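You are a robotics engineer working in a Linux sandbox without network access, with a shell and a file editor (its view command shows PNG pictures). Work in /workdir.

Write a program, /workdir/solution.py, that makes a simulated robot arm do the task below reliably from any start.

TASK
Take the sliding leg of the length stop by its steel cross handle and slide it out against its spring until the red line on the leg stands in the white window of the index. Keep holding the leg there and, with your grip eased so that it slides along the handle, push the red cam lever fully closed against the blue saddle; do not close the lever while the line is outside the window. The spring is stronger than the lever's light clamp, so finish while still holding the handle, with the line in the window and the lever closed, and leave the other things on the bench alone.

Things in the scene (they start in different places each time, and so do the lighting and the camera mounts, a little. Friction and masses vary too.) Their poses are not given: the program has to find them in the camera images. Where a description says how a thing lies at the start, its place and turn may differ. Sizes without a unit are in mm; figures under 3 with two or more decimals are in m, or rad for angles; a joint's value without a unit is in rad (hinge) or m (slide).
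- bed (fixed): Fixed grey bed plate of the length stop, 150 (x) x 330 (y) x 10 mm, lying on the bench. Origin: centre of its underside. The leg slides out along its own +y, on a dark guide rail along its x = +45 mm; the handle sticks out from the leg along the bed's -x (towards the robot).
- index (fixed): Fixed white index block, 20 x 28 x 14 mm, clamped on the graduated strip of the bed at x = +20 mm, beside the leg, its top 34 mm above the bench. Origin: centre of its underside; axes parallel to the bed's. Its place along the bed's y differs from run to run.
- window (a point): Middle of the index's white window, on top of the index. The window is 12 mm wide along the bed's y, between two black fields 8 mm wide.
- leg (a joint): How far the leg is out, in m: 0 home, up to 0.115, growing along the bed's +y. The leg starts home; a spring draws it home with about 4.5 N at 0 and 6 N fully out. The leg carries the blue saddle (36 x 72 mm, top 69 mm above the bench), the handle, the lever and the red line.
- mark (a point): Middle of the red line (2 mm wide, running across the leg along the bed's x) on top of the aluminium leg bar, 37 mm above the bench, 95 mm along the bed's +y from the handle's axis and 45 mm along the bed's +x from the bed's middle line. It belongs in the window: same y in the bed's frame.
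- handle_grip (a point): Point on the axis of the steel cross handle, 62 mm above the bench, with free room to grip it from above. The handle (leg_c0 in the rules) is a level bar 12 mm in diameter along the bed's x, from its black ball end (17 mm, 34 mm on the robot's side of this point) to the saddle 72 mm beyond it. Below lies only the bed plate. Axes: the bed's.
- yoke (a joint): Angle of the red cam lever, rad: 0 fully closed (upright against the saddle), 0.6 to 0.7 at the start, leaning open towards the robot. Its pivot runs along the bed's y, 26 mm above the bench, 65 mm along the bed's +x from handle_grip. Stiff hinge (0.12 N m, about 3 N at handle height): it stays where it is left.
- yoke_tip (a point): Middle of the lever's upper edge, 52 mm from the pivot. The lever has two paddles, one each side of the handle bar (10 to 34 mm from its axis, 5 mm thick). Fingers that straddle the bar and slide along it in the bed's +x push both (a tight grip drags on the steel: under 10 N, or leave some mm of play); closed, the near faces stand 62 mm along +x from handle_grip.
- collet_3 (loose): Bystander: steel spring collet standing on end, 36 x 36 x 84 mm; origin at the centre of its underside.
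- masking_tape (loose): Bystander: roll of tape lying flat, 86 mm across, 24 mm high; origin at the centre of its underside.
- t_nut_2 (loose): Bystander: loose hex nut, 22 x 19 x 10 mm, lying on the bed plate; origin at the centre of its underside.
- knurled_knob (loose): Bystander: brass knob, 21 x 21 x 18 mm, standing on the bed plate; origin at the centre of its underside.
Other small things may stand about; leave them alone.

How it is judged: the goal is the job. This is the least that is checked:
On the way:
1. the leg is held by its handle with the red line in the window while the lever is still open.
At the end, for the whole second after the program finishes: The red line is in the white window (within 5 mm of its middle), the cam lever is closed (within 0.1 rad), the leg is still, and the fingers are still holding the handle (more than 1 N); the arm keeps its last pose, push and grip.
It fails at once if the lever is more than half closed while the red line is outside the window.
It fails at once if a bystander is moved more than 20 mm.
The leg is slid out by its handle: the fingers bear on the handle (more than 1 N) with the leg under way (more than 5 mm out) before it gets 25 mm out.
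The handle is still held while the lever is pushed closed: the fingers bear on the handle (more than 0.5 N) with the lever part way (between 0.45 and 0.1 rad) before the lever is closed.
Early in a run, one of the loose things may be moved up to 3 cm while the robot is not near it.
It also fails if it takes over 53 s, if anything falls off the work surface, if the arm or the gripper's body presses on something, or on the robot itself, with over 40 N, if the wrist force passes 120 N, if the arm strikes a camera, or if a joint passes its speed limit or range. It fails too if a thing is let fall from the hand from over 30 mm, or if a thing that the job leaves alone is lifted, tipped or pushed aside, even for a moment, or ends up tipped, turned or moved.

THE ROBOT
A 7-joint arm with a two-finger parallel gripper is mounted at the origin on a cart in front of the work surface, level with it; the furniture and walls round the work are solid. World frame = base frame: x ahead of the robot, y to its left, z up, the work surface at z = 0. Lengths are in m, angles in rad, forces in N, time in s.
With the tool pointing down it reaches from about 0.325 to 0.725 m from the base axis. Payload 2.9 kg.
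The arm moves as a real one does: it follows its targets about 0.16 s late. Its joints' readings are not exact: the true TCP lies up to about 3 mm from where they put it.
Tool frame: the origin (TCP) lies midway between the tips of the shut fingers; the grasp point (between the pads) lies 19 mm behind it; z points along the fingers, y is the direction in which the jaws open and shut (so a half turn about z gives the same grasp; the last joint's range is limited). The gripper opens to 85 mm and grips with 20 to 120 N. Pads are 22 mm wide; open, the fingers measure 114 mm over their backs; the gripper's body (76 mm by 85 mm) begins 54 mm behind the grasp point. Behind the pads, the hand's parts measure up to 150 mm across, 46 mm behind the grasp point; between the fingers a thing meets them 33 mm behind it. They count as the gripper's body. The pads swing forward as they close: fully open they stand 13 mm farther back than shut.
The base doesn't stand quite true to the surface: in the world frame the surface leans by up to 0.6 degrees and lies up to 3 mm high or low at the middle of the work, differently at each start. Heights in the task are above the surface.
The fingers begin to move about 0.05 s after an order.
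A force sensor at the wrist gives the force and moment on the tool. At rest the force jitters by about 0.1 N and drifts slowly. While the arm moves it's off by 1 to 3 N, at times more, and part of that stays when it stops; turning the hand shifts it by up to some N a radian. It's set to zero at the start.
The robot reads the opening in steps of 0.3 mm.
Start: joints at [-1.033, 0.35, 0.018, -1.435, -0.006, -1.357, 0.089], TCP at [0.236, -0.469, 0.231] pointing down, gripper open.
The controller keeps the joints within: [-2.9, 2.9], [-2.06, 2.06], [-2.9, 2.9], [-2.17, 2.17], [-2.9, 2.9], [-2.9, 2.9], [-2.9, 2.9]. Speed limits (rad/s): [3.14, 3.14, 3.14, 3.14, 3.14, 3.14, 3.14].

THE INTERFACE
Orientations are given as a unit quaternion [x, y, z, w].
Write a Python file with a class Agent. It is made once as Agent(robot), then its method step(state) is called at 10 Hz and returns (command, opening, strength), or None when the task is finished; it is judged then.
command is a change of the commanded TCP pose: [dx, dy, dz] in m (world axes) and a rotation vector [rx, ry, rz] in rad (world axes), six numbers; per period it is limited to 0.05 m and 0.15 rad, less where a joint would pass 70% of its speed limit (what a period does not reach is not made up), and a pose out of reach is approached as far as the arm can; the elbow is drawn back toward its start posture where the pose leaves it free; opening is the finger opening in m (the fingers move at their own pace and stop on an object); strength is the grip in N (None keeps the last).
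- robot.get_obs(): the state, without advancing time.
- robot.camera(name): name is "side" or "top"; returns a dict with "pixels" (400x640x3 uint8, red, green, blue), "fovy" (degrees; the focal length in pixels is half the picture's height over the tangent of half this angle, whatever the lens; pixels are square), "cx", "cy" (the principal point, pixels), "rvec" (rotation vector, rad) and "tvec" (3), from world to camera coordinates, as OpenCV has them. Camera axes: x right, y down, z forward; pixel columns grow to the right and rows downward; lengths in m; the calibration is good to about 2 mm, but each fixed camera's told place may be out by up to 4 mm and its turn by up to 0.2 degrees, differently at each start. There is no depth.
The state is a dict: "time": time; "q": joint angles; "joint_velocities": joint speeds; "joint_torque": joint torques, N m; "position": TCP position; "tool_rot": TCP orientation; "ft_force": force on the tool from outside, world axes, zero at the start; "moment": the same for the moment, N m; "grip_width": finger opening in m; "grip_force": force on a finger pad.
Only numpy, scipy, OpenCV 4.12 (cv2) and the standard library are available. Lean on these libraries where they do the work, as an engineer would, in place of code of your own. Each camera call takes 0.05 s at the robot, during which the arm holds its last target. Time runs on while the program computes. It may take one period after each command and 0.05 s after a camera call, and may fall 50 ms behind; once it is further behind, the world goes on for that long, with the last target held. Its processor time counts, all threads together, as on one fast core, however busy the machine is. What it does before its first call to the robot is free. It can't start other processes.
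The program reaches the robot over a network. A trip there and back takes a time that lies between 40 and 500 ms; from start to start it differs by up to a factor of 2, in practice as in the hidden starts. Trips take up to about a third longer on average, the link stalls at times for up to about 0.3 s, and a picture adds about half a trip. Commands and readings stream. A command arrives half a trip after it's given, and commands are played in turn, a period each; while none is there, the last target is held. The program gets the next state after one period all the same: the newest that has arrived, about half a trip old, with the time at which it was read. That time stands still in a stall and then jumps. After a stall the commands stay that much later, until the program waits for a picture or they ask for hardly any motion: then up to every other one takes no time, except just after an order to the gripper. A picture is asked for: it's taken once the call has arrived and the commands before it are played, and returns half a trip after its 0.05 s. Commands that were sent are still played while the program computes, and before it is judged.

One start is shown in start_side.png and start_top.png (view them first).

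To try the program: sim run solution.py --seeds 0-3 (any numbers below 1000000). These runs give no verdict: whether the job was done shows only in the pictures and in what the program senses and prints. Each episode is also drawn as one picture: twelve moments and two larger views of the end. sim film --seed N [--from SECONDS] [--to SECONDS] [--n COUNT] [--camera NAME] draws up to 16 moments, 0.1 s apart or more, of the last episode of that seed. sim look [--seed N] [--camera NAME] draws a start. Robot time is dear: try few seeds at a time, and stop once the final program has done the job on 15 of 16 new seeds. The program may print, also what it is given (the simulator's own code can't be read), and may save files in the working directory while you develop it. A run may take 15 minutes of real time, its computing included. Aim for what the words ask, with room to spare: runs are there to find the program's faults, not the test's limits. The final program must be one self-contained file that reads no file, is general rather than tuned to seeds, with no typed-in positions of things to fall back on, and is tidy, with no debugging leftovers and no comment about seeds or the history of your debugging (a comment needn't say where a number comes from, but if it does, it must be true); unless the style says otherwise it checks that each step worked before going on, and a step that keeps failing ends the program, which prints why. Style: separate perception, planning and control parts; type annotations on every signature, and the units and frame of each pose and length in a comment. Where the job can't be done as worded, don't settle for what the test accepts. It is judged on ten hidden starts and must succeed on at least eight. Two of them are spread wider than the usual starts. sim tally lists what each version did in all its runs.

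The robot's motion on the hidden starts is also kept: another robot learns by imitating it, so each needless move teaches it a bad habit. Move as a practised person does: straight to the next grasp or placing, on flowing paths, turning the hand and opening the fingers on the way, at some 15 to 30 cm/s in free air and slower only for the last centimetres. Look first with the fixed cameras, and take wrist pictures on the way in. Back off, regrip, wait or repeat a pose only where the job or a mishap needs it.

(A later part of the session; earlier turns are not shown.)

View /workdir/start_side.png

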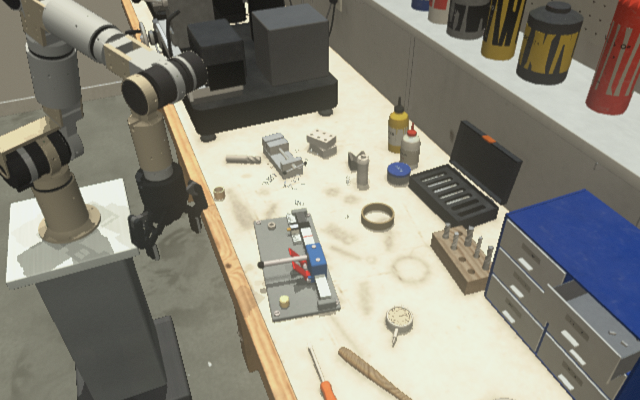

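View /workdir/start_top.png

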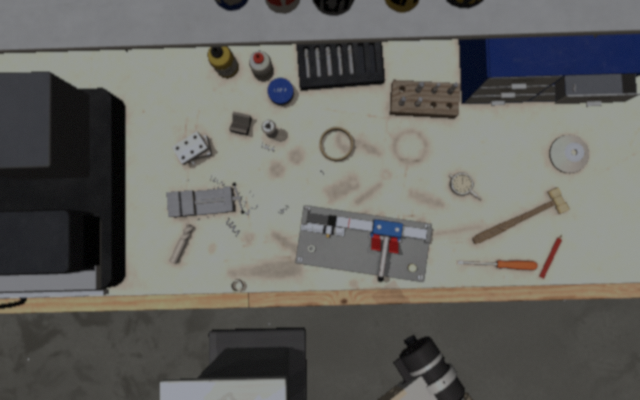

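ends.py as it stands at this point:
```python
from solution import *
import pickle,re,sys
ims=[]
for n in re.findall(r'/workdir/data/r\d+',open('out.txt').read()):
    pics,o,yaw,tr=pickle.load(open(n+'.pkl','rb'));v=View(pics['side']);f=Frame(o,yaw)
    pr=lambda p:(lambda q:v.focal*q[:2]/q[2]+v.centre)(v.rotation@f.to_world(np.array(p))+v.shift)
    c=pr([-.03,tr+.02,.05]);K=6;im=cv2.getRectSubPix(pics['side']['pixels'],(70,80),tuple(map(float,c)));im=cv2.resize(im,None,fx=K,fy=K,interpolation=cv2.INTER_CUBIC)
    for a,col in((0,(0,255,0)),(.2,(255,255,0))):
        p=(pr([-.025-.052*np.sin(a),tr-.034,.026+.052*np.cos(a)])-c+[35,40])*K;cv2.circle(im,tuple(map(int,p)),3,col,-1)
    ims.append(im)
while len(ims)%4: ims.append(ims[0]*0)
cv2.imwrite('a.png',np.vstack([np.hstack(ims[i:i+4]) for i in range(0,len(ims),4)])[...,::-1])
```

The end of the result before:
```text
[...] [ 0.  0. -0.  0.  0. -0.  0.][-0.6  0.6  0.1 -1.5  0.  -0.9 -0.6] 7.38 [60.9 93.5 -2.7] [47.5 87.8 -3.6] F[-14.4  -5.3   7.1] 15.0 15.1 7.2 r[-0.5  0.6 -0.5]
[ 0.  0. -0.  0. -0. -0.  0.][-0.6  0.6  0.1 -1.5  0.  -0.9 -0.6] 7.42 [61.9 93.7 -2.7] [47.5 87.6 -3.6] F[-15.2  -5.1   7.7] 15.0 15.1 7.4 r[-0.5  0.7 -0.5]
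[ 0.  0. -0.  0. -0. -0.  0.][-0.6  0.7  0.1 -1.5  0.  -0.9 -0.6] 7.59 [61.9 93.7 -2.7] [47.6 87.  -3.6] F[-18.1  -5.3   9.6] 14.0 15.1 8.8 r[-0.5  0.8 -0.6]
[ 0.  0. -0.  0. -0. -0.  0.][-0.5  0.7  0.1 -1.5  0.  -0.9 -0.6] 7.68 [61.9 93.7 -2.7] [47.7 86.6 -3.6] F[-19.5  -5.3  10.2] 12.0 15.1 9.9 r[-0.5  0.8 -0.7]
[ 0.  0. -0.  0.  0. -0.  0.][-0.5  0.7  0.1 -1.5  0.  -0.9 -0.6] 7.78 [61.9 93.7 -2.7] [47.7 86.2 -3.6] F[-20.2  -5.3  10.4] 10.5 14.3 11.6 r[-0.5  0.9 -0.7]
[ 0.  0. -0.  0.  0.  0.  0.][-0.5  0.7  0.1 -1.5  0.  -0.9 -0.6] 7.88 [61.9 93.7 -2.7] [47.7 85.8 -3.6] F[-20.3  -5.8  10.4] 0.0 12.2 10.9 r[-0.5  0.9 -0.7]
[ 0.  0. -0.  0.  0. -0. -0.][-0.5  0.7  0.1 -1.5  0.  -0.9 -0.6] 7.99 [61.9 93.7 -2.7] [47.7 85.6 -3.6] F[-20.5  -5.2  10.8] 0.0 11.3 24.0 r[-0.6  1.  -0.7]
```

```bash
cd /workdir; sim run dev.py --seeds 400-407 | grep -v 'drawn\|printed' | tee out.txt | grep -v /workdir/data; python3 ends.py; sim run solution.py --seeds 408-415 | grep -v printed | tee out2.txt | grep -v drawn; python3 - <<'E'
import cv2,re,numpy as np
fs=re.findall(r'/workdir/pics/\S+png',open('/workdir/out2.txt').read())
ims=[cv2.resize(cv2.imread(f)[800:1030,760:1000],None,fx=1.8,fy=1.8,interpolation=cv2.INTER_CUBIC) for f in fs]
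while len(ims)%4: ims.append(ims[0]*0)
cv2.imwrite('/workdir/b.png',np.vstack([np.hstack(ims[i:i+4]) for i in range(0,len(ims),4)]))
E
sed -n '215,$p' solution.py
```

View /workdir/a.png

View /workdir/b.png

```text
seed 400: ran (9.44 s, 0.12 s of it while the program computed)
  peaks (forces smoothed over 0.04 s; joint_speed as a share of its limit): {'wrist_N': 28.73, 'joint_speed': 0.16}
    travel 49.8 yaw -0.06 [ 583.7 -345.2    0. ] ['top', 'side']
    t 4.8 lag 0.32 leg err 1.7
    push y err -0.9..2.5 stop x 0.2 z 42.8
    Done: lever closed, line about 0.5 mm from the window's middle
    final side [(-0.5, 0.33), (-1.1, 0.87)]
seed 401: ran (10.53 s, 0.11 s of it while the program computed)
  peaks (forces smoothed over 0.04 s; joint_speed as a share of its limit): {'wrist_N': 27.52, 'joint_speed': 0.24}
    travel 75.8 yaw 0.22 [ 578.4 -311.2    0. ] ['top', 'side']
    t 5.1 lag 0.36 leg err 0.2
    push y err -0.9..1.9 stop x 3.2 z 42.7
    Done: lever closed, line about 0.4 mm from the window's middle
    final side [(8.5, 0.47), (0.3, 0.67)]
seed 402: ran (9.77 s, 0.14 s of it while the program computed)
  peaks (forces smoothed over 0.04 s; joint_speed as a share of its limit): {'wrist_N': 28.07, 'joint_speed': 0.16}
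    travel 41.8 yaw -0.11 [ 593.7 -364.1    0. ] ['top', 'side']
    t 4.9 lag 0.24 leg err 0.5
    push y err -0.7..1.8 stop x 4.7 z 41.8
    Done: lever closed, line about 0.7 mm from the window's middle
    final side [(-1.8, 0.72), (-2.3, 0.82)]
seed 403: ran (9.88 s, 0.07 s of it while the program computed)
  peaks (forces smoothed over 0.04 s; joint_speed as a share of its limit): {'wrist_N': 24.02, 'joint_speed': 0.25}
    travel 58.5 yaw 0.23 [ 591.6 -363.4    0. ] ['top', 'side']
    t 5.0 lag 0.32 leg err 0.0
    push y err -0.8..2.4 stop x 3.3 z 43.4
    Done: lever closed, line about 0.2 mm from the window's middle
    final side [(-2.7, 0.49), (-0.4, 0.71)]
seed 404: ran (9.88 s, 0.11 s of it while the program computed)
  peaks (forces smoothed over 0.04 s; joint_speed as a share of its limit): {'wrist_N': 26.17, 'joint_speed': 0.22}
    travel 62.2 yaw 0.03 [ 525.6 -328.3    0. ] ['top', 'side']
    t 4.9 lag 0.40 leg err -0.6
    push y err -0.4..1.5 stop x 1.6 z 45.7
    Done: lever closed, line about 0.4 mm from the window's middle
    final side [(-0.2, 0.47), (0.5, 0.83)]
seed 405: ran (10.94 s, 0.11 s of it while the program computed)
  peaks (forces smoothed over 0.04 s; joint_speed as a share of its limit): {'wrist_N': 23.89, 'joint_speed': 0.24}
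    travel 69.2 yaw 0.23 [ 615.3 -365.     0. ] ['top', 'side']
    t 5.3 lag 0.36 leg err 0.0
    push y err -1.4..0.7 stop x 6.2 z 45.3
    Done: lever closed, line about 0.5 mm from the window's middle
    final side [(0.3, 0.4), (-0.0, 0.7)]
seed 406: ran (9.61 s, 0.11 s of it while the program computed)
  peaks (forces smoothed over 0.04 s; joint_speed as a share of its limit): {'wrist_N': 26.08, 'joint_speed': 0.24}
    travel 83.3 yaw -0.00 [ 565.3 -445.9    0. ] ['top', 'side']
    t 4.9 lag 0.34 leg err 1.4
    push y err -1.1..2.7 stop x -0.6 z 44.0
    Done: lever closed, line about 0.9 mm from the window's middle
    final side [(-19.3, 0.27), (0.7, 0.89)]
seed 407: ran (10.17 s, 0.1 s of it while the program computed)
  peaks (forces smoothed over 0.04 s; joint_speed as a share of its limit): {'wrist_N': 27.85, 'joint_speed': 0.26}
    travel 57.0 yaw -0.01 [ 620.1 -335.6    0. ] ['top', 'side']
    t 5.7 lag 0.30 leg err 0.7
    push y err -1.1..1.9 stop x 0.6 z 46.6
    Done: lever closed, line about 1.0 mm from the window's middle
    final side [(-3.5, 0.31), (-1.8, 0.86)]
8 run
seed 408: ran (9.78 s, 0.12 s of it while the program computed)
  peaks (forces smoothed over 0.04 s; joint_speed as a share of its limit): {'wrist_N': 29.23, 'joint_speed': 0.46}
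    Done: lever closed, line about 0.4 mm from the window's middle
seed 409: ran (9.71 s, 0.11 s of it while the program computed)
  peaks (forces smoothed over 0.04 s; joint_speed as a share of its limit): {'wrist_N': 22.93, 'joint_speed': 0.28}
    Done: lever closed, line about 0.3 mm from the window's middle
seed 410: ran (9.34 s, 0.07 s of it while the program computed)
  peaks (forces smoothed over 0.04 s; joint_speed as a share of its limit): {'wrist_N': 27.39, 'joint_speed': 0.24}
    Done: lever closed, line about 0.6 mm from the window's middle
seed 411: ran (9.47 s, 0.11 s of it while the program computed)
  peaks (forces smoothed over 0.04 s; joint_speed as a share of its limit): {'wrist_N': 25.39, 'joint_speed': 0.29}
    Done: lever closed, line about 0.2 mm from the window's middle
seed 412: ran (9.0 s, 0.11 s of it while the program computed)
  peaks (forces smoothed over 0.04 s; joint_speed as a share of its limit): {'wrist_N': 28.46, 'joint_speed': 0.21}
    Done: lever closed, line about 0.5 mm from the window's middle
seed 413: ran (9.39 s, 0.07 s of it while the program computed)
  peaks (forces smoothed over 0.04 s; joint_speed as a share of its limit): {'wrist_N': 32.2, 'joint_speed': 0.16}
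    Done: lever closed, line about 0.3 mm from the window's middle
seed 414: ran (9.87 s, 0.11 s of it while the program computed)
  peaks (forces smoothed over 0.04 s; joint_speed as a share of its limit): {'wrist_N': 26.19, 'joint_speed': 0.3}
    Done: lever closed, line about 0.0 mm from the window's middle
seed 415: ran (10.04 s, 0.11 s of it while the program computed)
  peaks (forces smoothed over 0.04 s; joint_speed as a share of its limit): {'wrist_N': 25.46, 'joint_speed': 0.23}
    Done: lever closed, line about 0.4 mm from the window's middle
8 run
    if side_score >= GOOD_MATCH:
        # The cameras' errors are independent, so average them; the slanting view
        # counts for less along its line of sight, where height errors show.
        gap = frame.direction(saddle * [1, 1, 0])
        sight = (origin - side.eye) * [1, 1, 0]
        lengthwise = sight * (gap @ sight) / (sight @ sight)
        seen["side"] = Frame(origin + gap, frame.yaw)
        origin = origin + 0.5 * (gap - lengthwise) + 0.2 * lengthwise
    return Survey(Frame(origin, frame.yaw), seen, float(window[1] - mark[1]))


def measure_leg(view: View, frame: Frame, expected: float) -> float | None:
    """How far the leg is out [m], if the red line or the saddle shows near `expected` [m]."""
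    for find, home in ((find_mark, MARK), (find_screws, SADDLE_TOP)):
        place, score = find(view, frame, expected, 0.020)
        if score >= GOOD_MATCH + 0.1:
            return float(place[1] - home[1])
    return None


# -------------------------------------------------------------------- planning

PERIOD = 0.1  # between commands [s]
AIR_SPEED = 0.19  # mean speed in free air; the peak is half as high again [m/s]
TURN_SPEED = 0.67  # largest mean rate of turn in free air; the peak is twice that [rad/s]
SLIDE_SPEED = 0.14  # top speed with the leg [m/s]
PUSH_SPEED = 0.040  # top speed along the handle [m/s]
CREEP_SPEED = 0.010  # while feeling for the lever's stop [m/s]
ACCELERATION = 0.4  # with the handle in the hand [m/s^2]
CLOSING_RATE = 3.2  # speed per distance left, near a goal [1/s]
DESCENT = 0.16  # height over the grasp at which the approach bends down [m]
STOP_SHORT = 0.005  # how far short of its target the arm's friction leaves it [m]
# The fingertips lead by this angle about fixture y [rad]. Upright fingers would
# meet the open lever so obliquely that friction could lock it on the pads.
LEAN = 0.18
GRASP = GRIP + GRASP_DEPTH * np.array([np.sin(LEAN), 0.0, -np.cos(LEAN)])  # TCP, fixture [m]
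SHUT_X = GRIP[0] + LEVER_SHUT_FACE - PAD_HALF_WIDTH  # TCP with the lever closed, fixture x [m]

Pose = tuple[Array, Rotation]  # of the TCP, world [m]


def smooth_step(progress: Array) -> Array:
    """Rise from 0 to 1, level at both ends."""
    t = np.clip(progress, 0.0, 1.0)
    return t * t * (3 - 2 * t)


def grasp_rotation(frame: Frame, current: Rotation) -> Rotation:
    """The nearer of the two orientations (world) with the jaws across the handle."""
    lean = Rotation.from_euler("yz", [-LEAN, frame.yaw])
    options = (lean * Rotation.from_euler(axis, np.pi) for axis in "xy")
    return min(options, key=lambda option: (option * current.inv()).magnitude())


def plan_approach(start: Pose, frame: Frame) -> list[Pose]:
    """One pose per period on an arc that leaves `start` level and drops onto the handle."""
    first, first_rotation = start
    last = frame.to_world(GRASP)
    last = last + STOP_SHORT * (last - first) / np.linalg.norm(last - first)
    up = np.array([0.0, 0.0, DESCENT])
    corners = np.array([first, first + (last - first) * [0.7, 0.7, 0.0], last + up, last + up / 2, last])
    curve = BPoly(corners[:, None, :], [0, 1])(np.linspace(0, 1, 200))
    run = np.append(0.0, np.cumsum(np.linalg.norm(np.diff(curve, axis=0), axis=1)))
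    turn = (grasp_rotation(frame, first_rotation) * first_rotation.inv()).as_rotvec()
    duration = max(run[-1] / AIR_SPEED, np.linalg.norm(turn) / TURN_SPEED)
    progress = np.linspace(0, 1, int(duration / PERIOD) + 2)
    points = np.column_stack([np.interp(smooth_step(progress) * run[-1], run, axis) for axis in curve.T])
    rotations = Rotation.from_rotvec(smooth_step(progress / 0.75)[:, None] * turn) * first_rotation
    return list(zip(points, rotations))[1:]


def next_speed(speed: float, left: float, top_speed: float) -> float:
    """Speed [m/s] for the next period, from the last one's and the distance left [m]."""
    return max(0.0, min(speed + ACCELERATION * PERIOD, top_speed, CLOSING_RATE * left))


# --------------------------------------------------------------------- control

GRIP_FORCE = 20.0  # [N]
APPROACH_OPENING = 0.048  # [m]
CLOSING_STEPS = (0.036, 0.025, 0.018, 0.014, 0.012, 0.0105)  # openings, one each period [m]
PLAY = 0.003  # between the eased fingers and the handle [m]
EASE_AT = 0.010  # the grip eases when the leg has this far to go [m]
ARRIVED = 0.002  # distance left at which a slide is over [m]
AIM_PAST = 0.0012  # beyond the window's middle, as pushing the lever draws the hand back [m]
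TRIM_FREELY = 0.0025  # error of the line above which the push slows down [m]
TRIM_LIMIT = 0.004  # and above which it waits [m]
TRIM_RATE = 3.0  # sideways speed per error of the line during the push [1/s]
STOP_FORCE = 18.0  # push at which a lever that no longer yields is on its stop [N]
JAM_FORCE = 45.0  # push that is never kept up [N]
STOP_RANGE = 0.014  # how far from its expected place the stop may be felt [m]
ATTEMPTS = 3


class Arm:
    """The commanded pose, the readings, and the lag between the two.

    The arm gives way under load by a centimetre or more, and its readings come
    late, so moves in contact are steered by where it is `heading`.
    """

    def __init__(self, state: State) -> None:
        self.readings = [state]
        self.target = self.position  # commanded TCP position, world [m]
        self.rotation = Rotation.from_quat(state["tool_rot"])  # commanded orientation, world
        self.opening = float(state["grip_width"])  # commanded [m]
        self.clock = float(state["time"])  # time of the next command, on the readings' scale [s]
        self.backlog = 0.0  # how much later commands are played since the link stalled [s]
        self.sent = [(self.clock, self.target)]  # past targets with their times
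        self.lag = 0.3  # from a command to the reading that shows it [s]

    @property
    def state(self) -> State:
        """The newest reading."""
        return self.readings[-1]

    @property
    def position(self) -> Array:
        """Measured TCP position, world [m]."""
        return np.array(self.state["position"])

    def read(self, state: State) -> None:
        """Take in a reading."""
        self.readings.append(state)
        age = self.clock - state["time"]
        if age < 0:
            self.sent.append((state["time"] + self.backlog - PERIOD / 2, self.target))
            self.clock = state["time"]
        elif age > 0.7 * PERIOD:
            self.backlog = max(self.backlog, age + PERIOD / 2)

    def catch_up(self, state: State) -> None:
        """Take in the reading that follows a picture, when no command is waiting."""
        self.backlog = 0.0
        self.read(state)

    def targets_at(self, times: Array) -> Array:
        """The targets (n, 3), world [m], that were commanded at the given times [s]."""
        stamps, targets = zip(*sorted(self.sent, key=lambda entry: entry[0]))
        return np.column_stack([np.interp(times, stamps, axis) for axis in np.transpose(targets)])

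    def learn_lag(self, since: float) -> None:
        """Set the lag from the free motion read after the time `since` [s]."""
        recent = [state for state in self.readings if state["time"] >= since]
        times = np.array([state["time"] for state in recent])
        positions = np.array([state["position"] for state in recent])
        lags = np.arange(0.1, 1.2, 0.02)
        self.lag = float(min(lags, key=lambda lag: (self.targets_at(times - lag) - positions).var(axis=0).sum()))

    def heading(self) -> Array:
        """Where the TCP will be once the commands under way have acted, world [m]."""
        acted = self.targets_at(self.state["time"] - self.lag + np.array([-0.15, -0.05, 0.0, 0.05, 0.1]))
        return self.position + self.target - acted.mean(axis=0)

    def velocity(self) -> Array:
        """Mean measured TCP velocity over the last few periods, world [m/s]."""
        now, span = self.state["time"], 2.5 * PERIOD
        then = next((s for s in reversed(self.readings) if s["time"] <= now - span), self.readings[0])
        return (self.position - then["position"]) / max(now - then["time"], span)

    def holds_handle(self) -> bool:
        """Whether the fingers are clamped on something as thick as the handle."""
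        clamped = self.state["grip_force"] > 0.75 * GRIP_FORCE
        return clamped and abs(self.state["grip_width"] - HANDLE_DIAMETER) < 0.002

    def command(self, target: Array, rotation: Rotation) -> Command:
        """One period's command to a TCP pose (world [m])."""
        change = [*(target - self.target), *(rotation * self.rotation.inv()).as_rotvec()]
        self.target, self.rotation = target, rotation
        self.sent.append((self.clock + self.backlog, target))
        self.clock += PERIOD
        return change, self.opening, GRIP_FORCE

    def drive(self, velocity: Array) -> Command:
        """One period's command at a velocity (world [m/s])."""
        return self.command(self.target + velocity * PERIOD, self.rotation)

    def follow(self, poses: list[Pose]) -> Steps:
        """Go through the poses, one each period."""
        for pose in poses:
            yield self.command(*pose)

    def hold(self, duration: float, until: Callable[[], bool] = lambda: False) -> Steps:
        """Keep the target for `duration` [s], or until the condition is met."""
        for _ in range(round(duration / PERIOD)):
            if until():
                return
            yield self.drive(np.zeros(3))

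    def grip(self) -> Steps:
        """Close on the handle, slowing as the pads meet it so that the wrist is not jolted."""
        for opening in [gap for gap in CLOSING_STEPS if gap < self.opening]:
            self.opening = opening
            yield self.drive(np.zeros(3))
        self.opening = 0.0
        yield from self.hold(2.0, until=self.holds_handle)


class Agent:
    """Runs the task, one command per period."""

    def __init__(self, robot: Any) -> None:
        self.robot = robot
        self.arm: Arm | None = None
        self.steps = self.run()

    def step(self, state: State) -> Command | None:
        """The next command, or None when the task is over."""
        if self.arm is None:
            self.arm = Arm(state)
        self.arm.read(state)
        try:
            return next(self.steps, None)
        except TaskError as error:
            print(f"Stopped: {error}")
            return None

    def run(self) -> Steps:
        """The whole task."""
        scene = yield from self.take_handle()
        aligned_y = yield from self.set_leg(scene)
        yield from self.close_lever(scene.frame, aligned_y)
        yield from self.grip_again(scene.frame, aligned_y)

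    def look(self, camera: str) -> View:
        """Take a picture and bring the arm's reading up to its time."""
        view = View(self.robot.camera(camera))
        self.arm.catch_up(self.robot.get_obs())
        return view

    def look_over(self) -> Survey:
        """Survey the length stop, with new pictures if the first are unclear."""
        for _ in range(ATTEMPTS - 1):
            try:
                return survey(self.look("top"), self.look("side"))
            except TaskError as error:
                print(f"Looking again: {error}")
        return survey(self.look("top"), self.look("side"))

    def take_handle(self) -> Generator[Command, None, Survey]:
        """Find the handle and grip it; after a miss, withdraw and look again."""
        arm = self.arm
        for _ in range(ATTEMPTS):
            scene = self.look_over()
            poses = plan_approach((arm.target, arm.rotation), scene.frame)
            arm.opening = APPROACH_OPENING
            yield from arm.follow(poses[:len(poses) // 3])
            under_way = arm.clock
            yield from arm.follow(poses[len(poses) // 3:])
            yield from arm.grip()
            arm.learn_lag(under_way)
            if arm.holds_handle():
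                return scene
            print(f"Missed the handle: fingers {arm.state['grip_width'] * 1000:.1f} mm apart")
            arm.opening = APPROACH_OPENING
            yield from arm.hold(0.4)
            yield from arm.follow(poses[::-1])
            yield from arm.hold(0.4)
        raise TaskError("could not grip the handle")

    def slide_to(self, frame: Frame, goal_y: float) -> Steps:
        """Bring the measured TCP to `goal_y` (fixture [m]), easing the grip as it arrives."""
        arm = self.arm
        sense = np.sign(goal_y - frame.to_local(arm.position)[1])
        along = frame.direction(np.array([0.0, sense, 0.0]))
        goal = frame.to_world(np.array([0.0, goal_y, 0.0]))
        speed = 0.0
        for _ in range(round(6.0 / PERIOD)):
            left = (goal - arm.heading()) @ along
            if left < EASE_AT:
                arm.opening = HANDLE_DIAMETER + PLAY
            eased = arm.state["grip_width"] > HANDLE_DIAMETER + PLAY / 2
            if eased and (goal - arm.position) @ along < ARRIVED:
                return
            if -np.array(arm.state["ft_force"]) @ along > JAM_FORCE:
                raise TaskError("the leg is blocked")
            speed = next_speed(speed, left, SLIDE_SPEED)
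            yield arm.drive(speed * along)
        raise TaskError("the leg does not reach the index")

    def see_leg(self, scene: Survey) -> float:
        """How far the leg is out [m], by the first camera that shows it near the index."""
        for camera, frame in [*scene.seen.items()] * 2:
            out = measure_leg(self.look(camera), frame, scene.travel)
            if out is not None:
                return out
        raise TaskError("the red line is not in sight near the window")

    def set_leg(self, scene: Survey) -> Generator[Command, None, float]:
        """Slide the leg out and see that the line is in the window.

        Returns the measured TCP y (fixture [m]) that puts the line in the
        window's middle while the grip is eased.
        """
        arm, frame = self.arm, scene.frame
        # The spring takes up half the play, so the hand goes that much farther.
        aligned_y = frame.to_local(arm.position)[1] + scene.travel + PLAY / 2
        for _ in range(ATTEMPTS):
            yield from self.slide_to(frame, aligned_y + AIM_PAST)
            error = scene.travel - self.see_leg(scene)
            aligned_y = frame.to_local(arm.position)[1] + error
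            if abs(error) <= TRIM_LIMIT:
                return float(aligned_y)
        raise TaskError(f"the line stays {abs(error) * 1000:.1f} mm from the window's middle")

    def close_lever(self, frame: Frame, aligned_y: float) -> Steps:
        """Slide along the handle and push the lever until it is felt on its stop.

        The TCP is kept at `aligned_y` (fixture [m]); the push waits if it strays.
        """
        arm = self.arm
        speed = 0.0
        for _ in range(round(15.0 / PERIOD)):
            x, y, _ = frame.to_local(arm.position)
            push = -frame.local_direction(arm.state["ft_force"])[0]
            stalled = frame.local_direction(arm.velocity())[0] < CREEP_SPEED / 4
            if stalled and push > STOP_FORCE and abs(x - SHUT_X) < STOP_RANGE:
                return
            if stalled and push > JAM_FORCE:
                raise TaskError("the lever jams before it is closed")
            if x > SHUT_X + STOP_RANGE:
                raise TaskError("the lever's stop was not felt")
            next_x, next_y, _ = frame.to_local(arm.heading())
            allowed = np.interp(abs(y - aligned_y), [TRIM_FREELY, TRIM_LIMIT], [PUSH_SPEED, 0.0])
            speed = next_speed(speed, max(SHUT_X - next_x, CREEP_SPEED / CLOSING_RATE), allowed)
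            trim = TRIM_RATE * (aligned_y + AIM_PAST - next_y)
            yield arm.drive(frame.direction(np.array([speed, trim, 0.0])))
        raise TaskError("the lever could not be closed with the line in the window")

    def grip_again(self, frame: Frame, aligned_y: float) -> Steps:
        """Close the fingers on the handle and check the line against `aligned_y` (fixture [m])."""
        arm = self.arm
        yield from arm.grip()
        if not arm.holds_handle():
            raise TaskError("the handle is no longer between the fingers")
        error = abs(frame.to_local(arm.position)[1] + PLAY / 2 - aligned_y)
        if error > WINDOW_TOLERANCE:
            raise TaskError(f"the line ended {error * 1000:.1f} mm from the window's middle")
        print(f"Done: lever closed, line about {error * 1000:.1f} mm from the window's middle")
```

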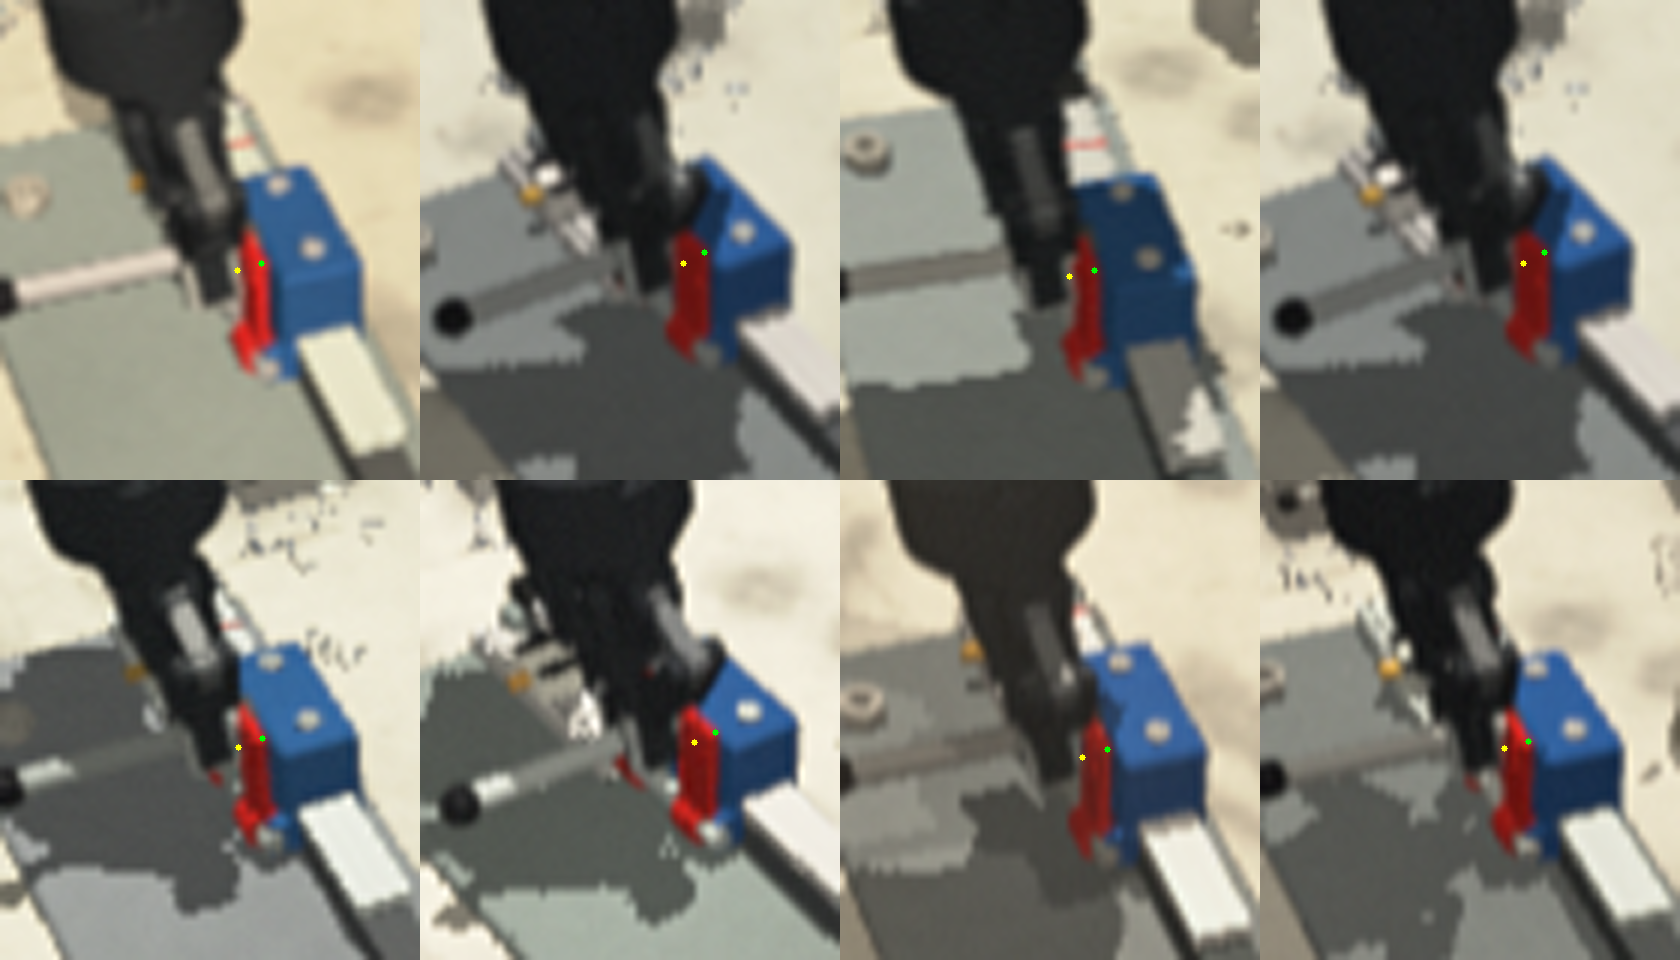

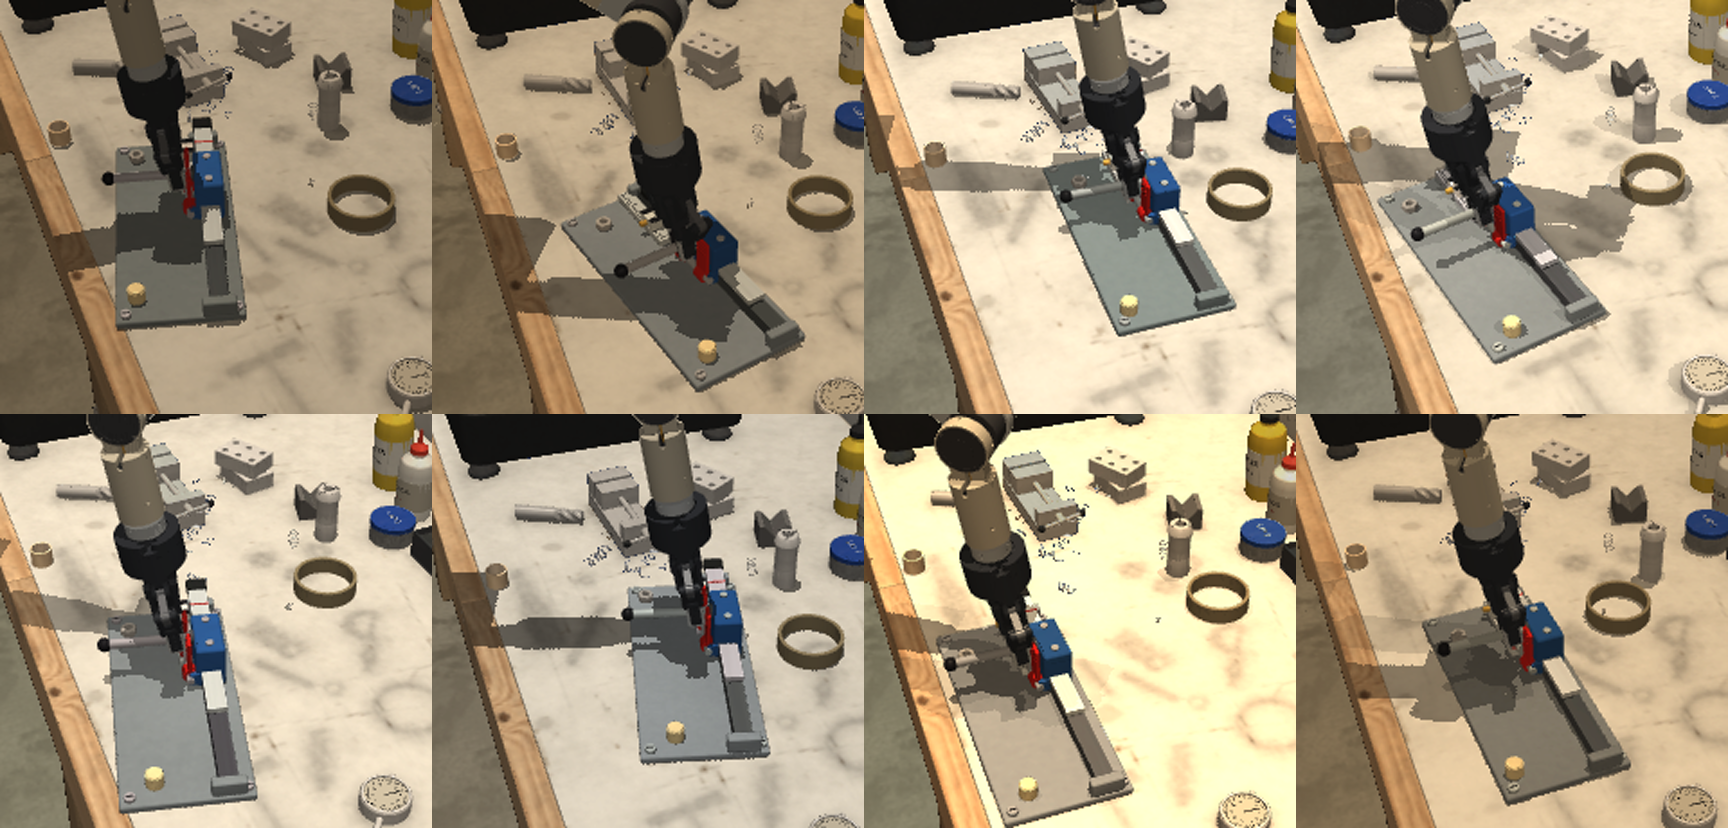

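```bash
cd /workdir; grep -o '/workdir/data/r[0-9]*' out.txt | sort | uniq -d; python3 - <<'E'
import cv2,glob,numpy as np
cv2.imwrite('a.png',np.hstack([cv2.resize(cv2.imread(glob.glob(f'pics/film_*_{s}.png')[0])[820:1030,780:980],None,fx=3.5,fy=3.5,interpolation=cv2.INTER_CUBIC) for s in(401,403)]))
E
sim tally | tail -30; mkdir -p dev; mv grab.py v.py g.py t.py t2.py perc.py exp.py old.py mock.py wrap.py ends.py dev.py out*.txt dev/; ls
```

View /workdir/a.png

```text
/workdir/data/r21515081
version 1, grab.py: 6 runs, on seeds 0-5; peak wrist force 1 N, highest fall 0 mm, largest shift of a thing to be left alone 0 mm
version 2, exp.py: 1 runs, on seeds 0; peak wrist force 28 N, highest fall 0 mm, largest shift of a thing to be left alone 0 mm
version 3, dev.py: 3 runs, on seeds 1-3; peak wrist force 28 N, highest fall 0 mm, largest shift of a thing to be left alone 0 mm
version 4, dev.py: 3 runs, on seeds 1-3; peak wrist force 1 N, highest fall 0 mm, largest shift of a thing to be left alone 0 mm
version 5, dev.py: 2 runs, on seeds 2-3; peak wrist force 34 N, highest fall 0 mm, largest shift of a thing to be left alone 0 mm
version 6, dev.py: 8 runs, on seeds 100-107; peak wrist force 33 N, highest fall 0 mm, largest shift of a thing to be left alone 0 mm
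version 7, grab.py: 21 runs, on seeds 106,200-219; peak wrist force 1 N, highest fall 0 mm, largest shift of a thing to be left alone 0 mm
version 8, dev.py: 8 runs, on seeds 300-307; peak wrist force 32 N, highest fall 0 mm, largest shift of a thing to be left alone 0 mm
version 9, solution.py: 8 runs, on seeds 308-315; peak wrist force 31 N, highest fall 0 mm, largest shift of a thing to be left alone 0 mm
version 10, dev.py: 1 runs, on seeds 311; peak wrist force 24 N, highest fall 0 mm, largest shift of a thing to be left alone 0 mm
version 11, dev.py: 10 runs, on seeds 310-311,400-407; peak wrist force 29 N, highest fall 0 mm, largest shift of a thing to be left alone 0 mm
version 12, solution.py as it stands: 8 runs, on seeds 408-415; peak wrist force 32 N, highest fall 0 mm, largest shift of a thing to be left alone 0 mm
a.png
b.png
c.png
data
dev
pics
solution.py
start_side.png
start_top.png
```

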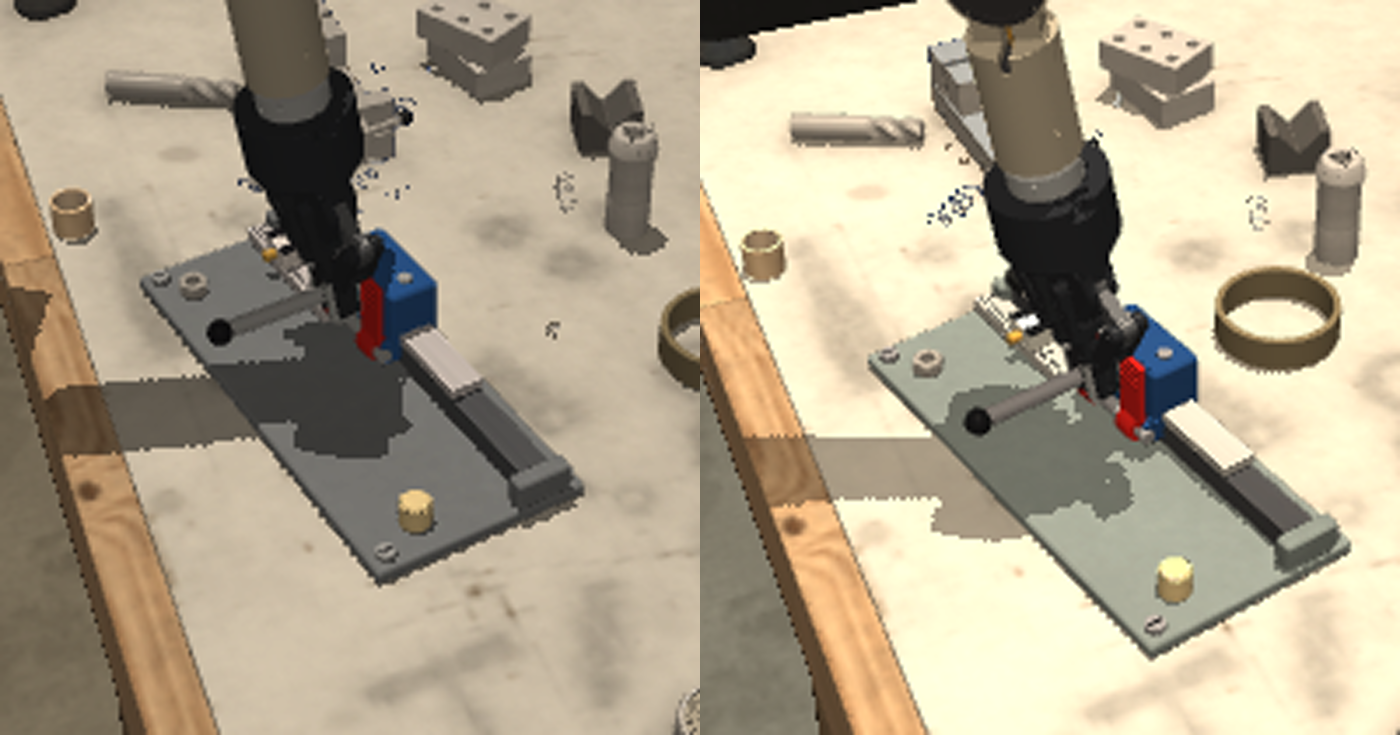

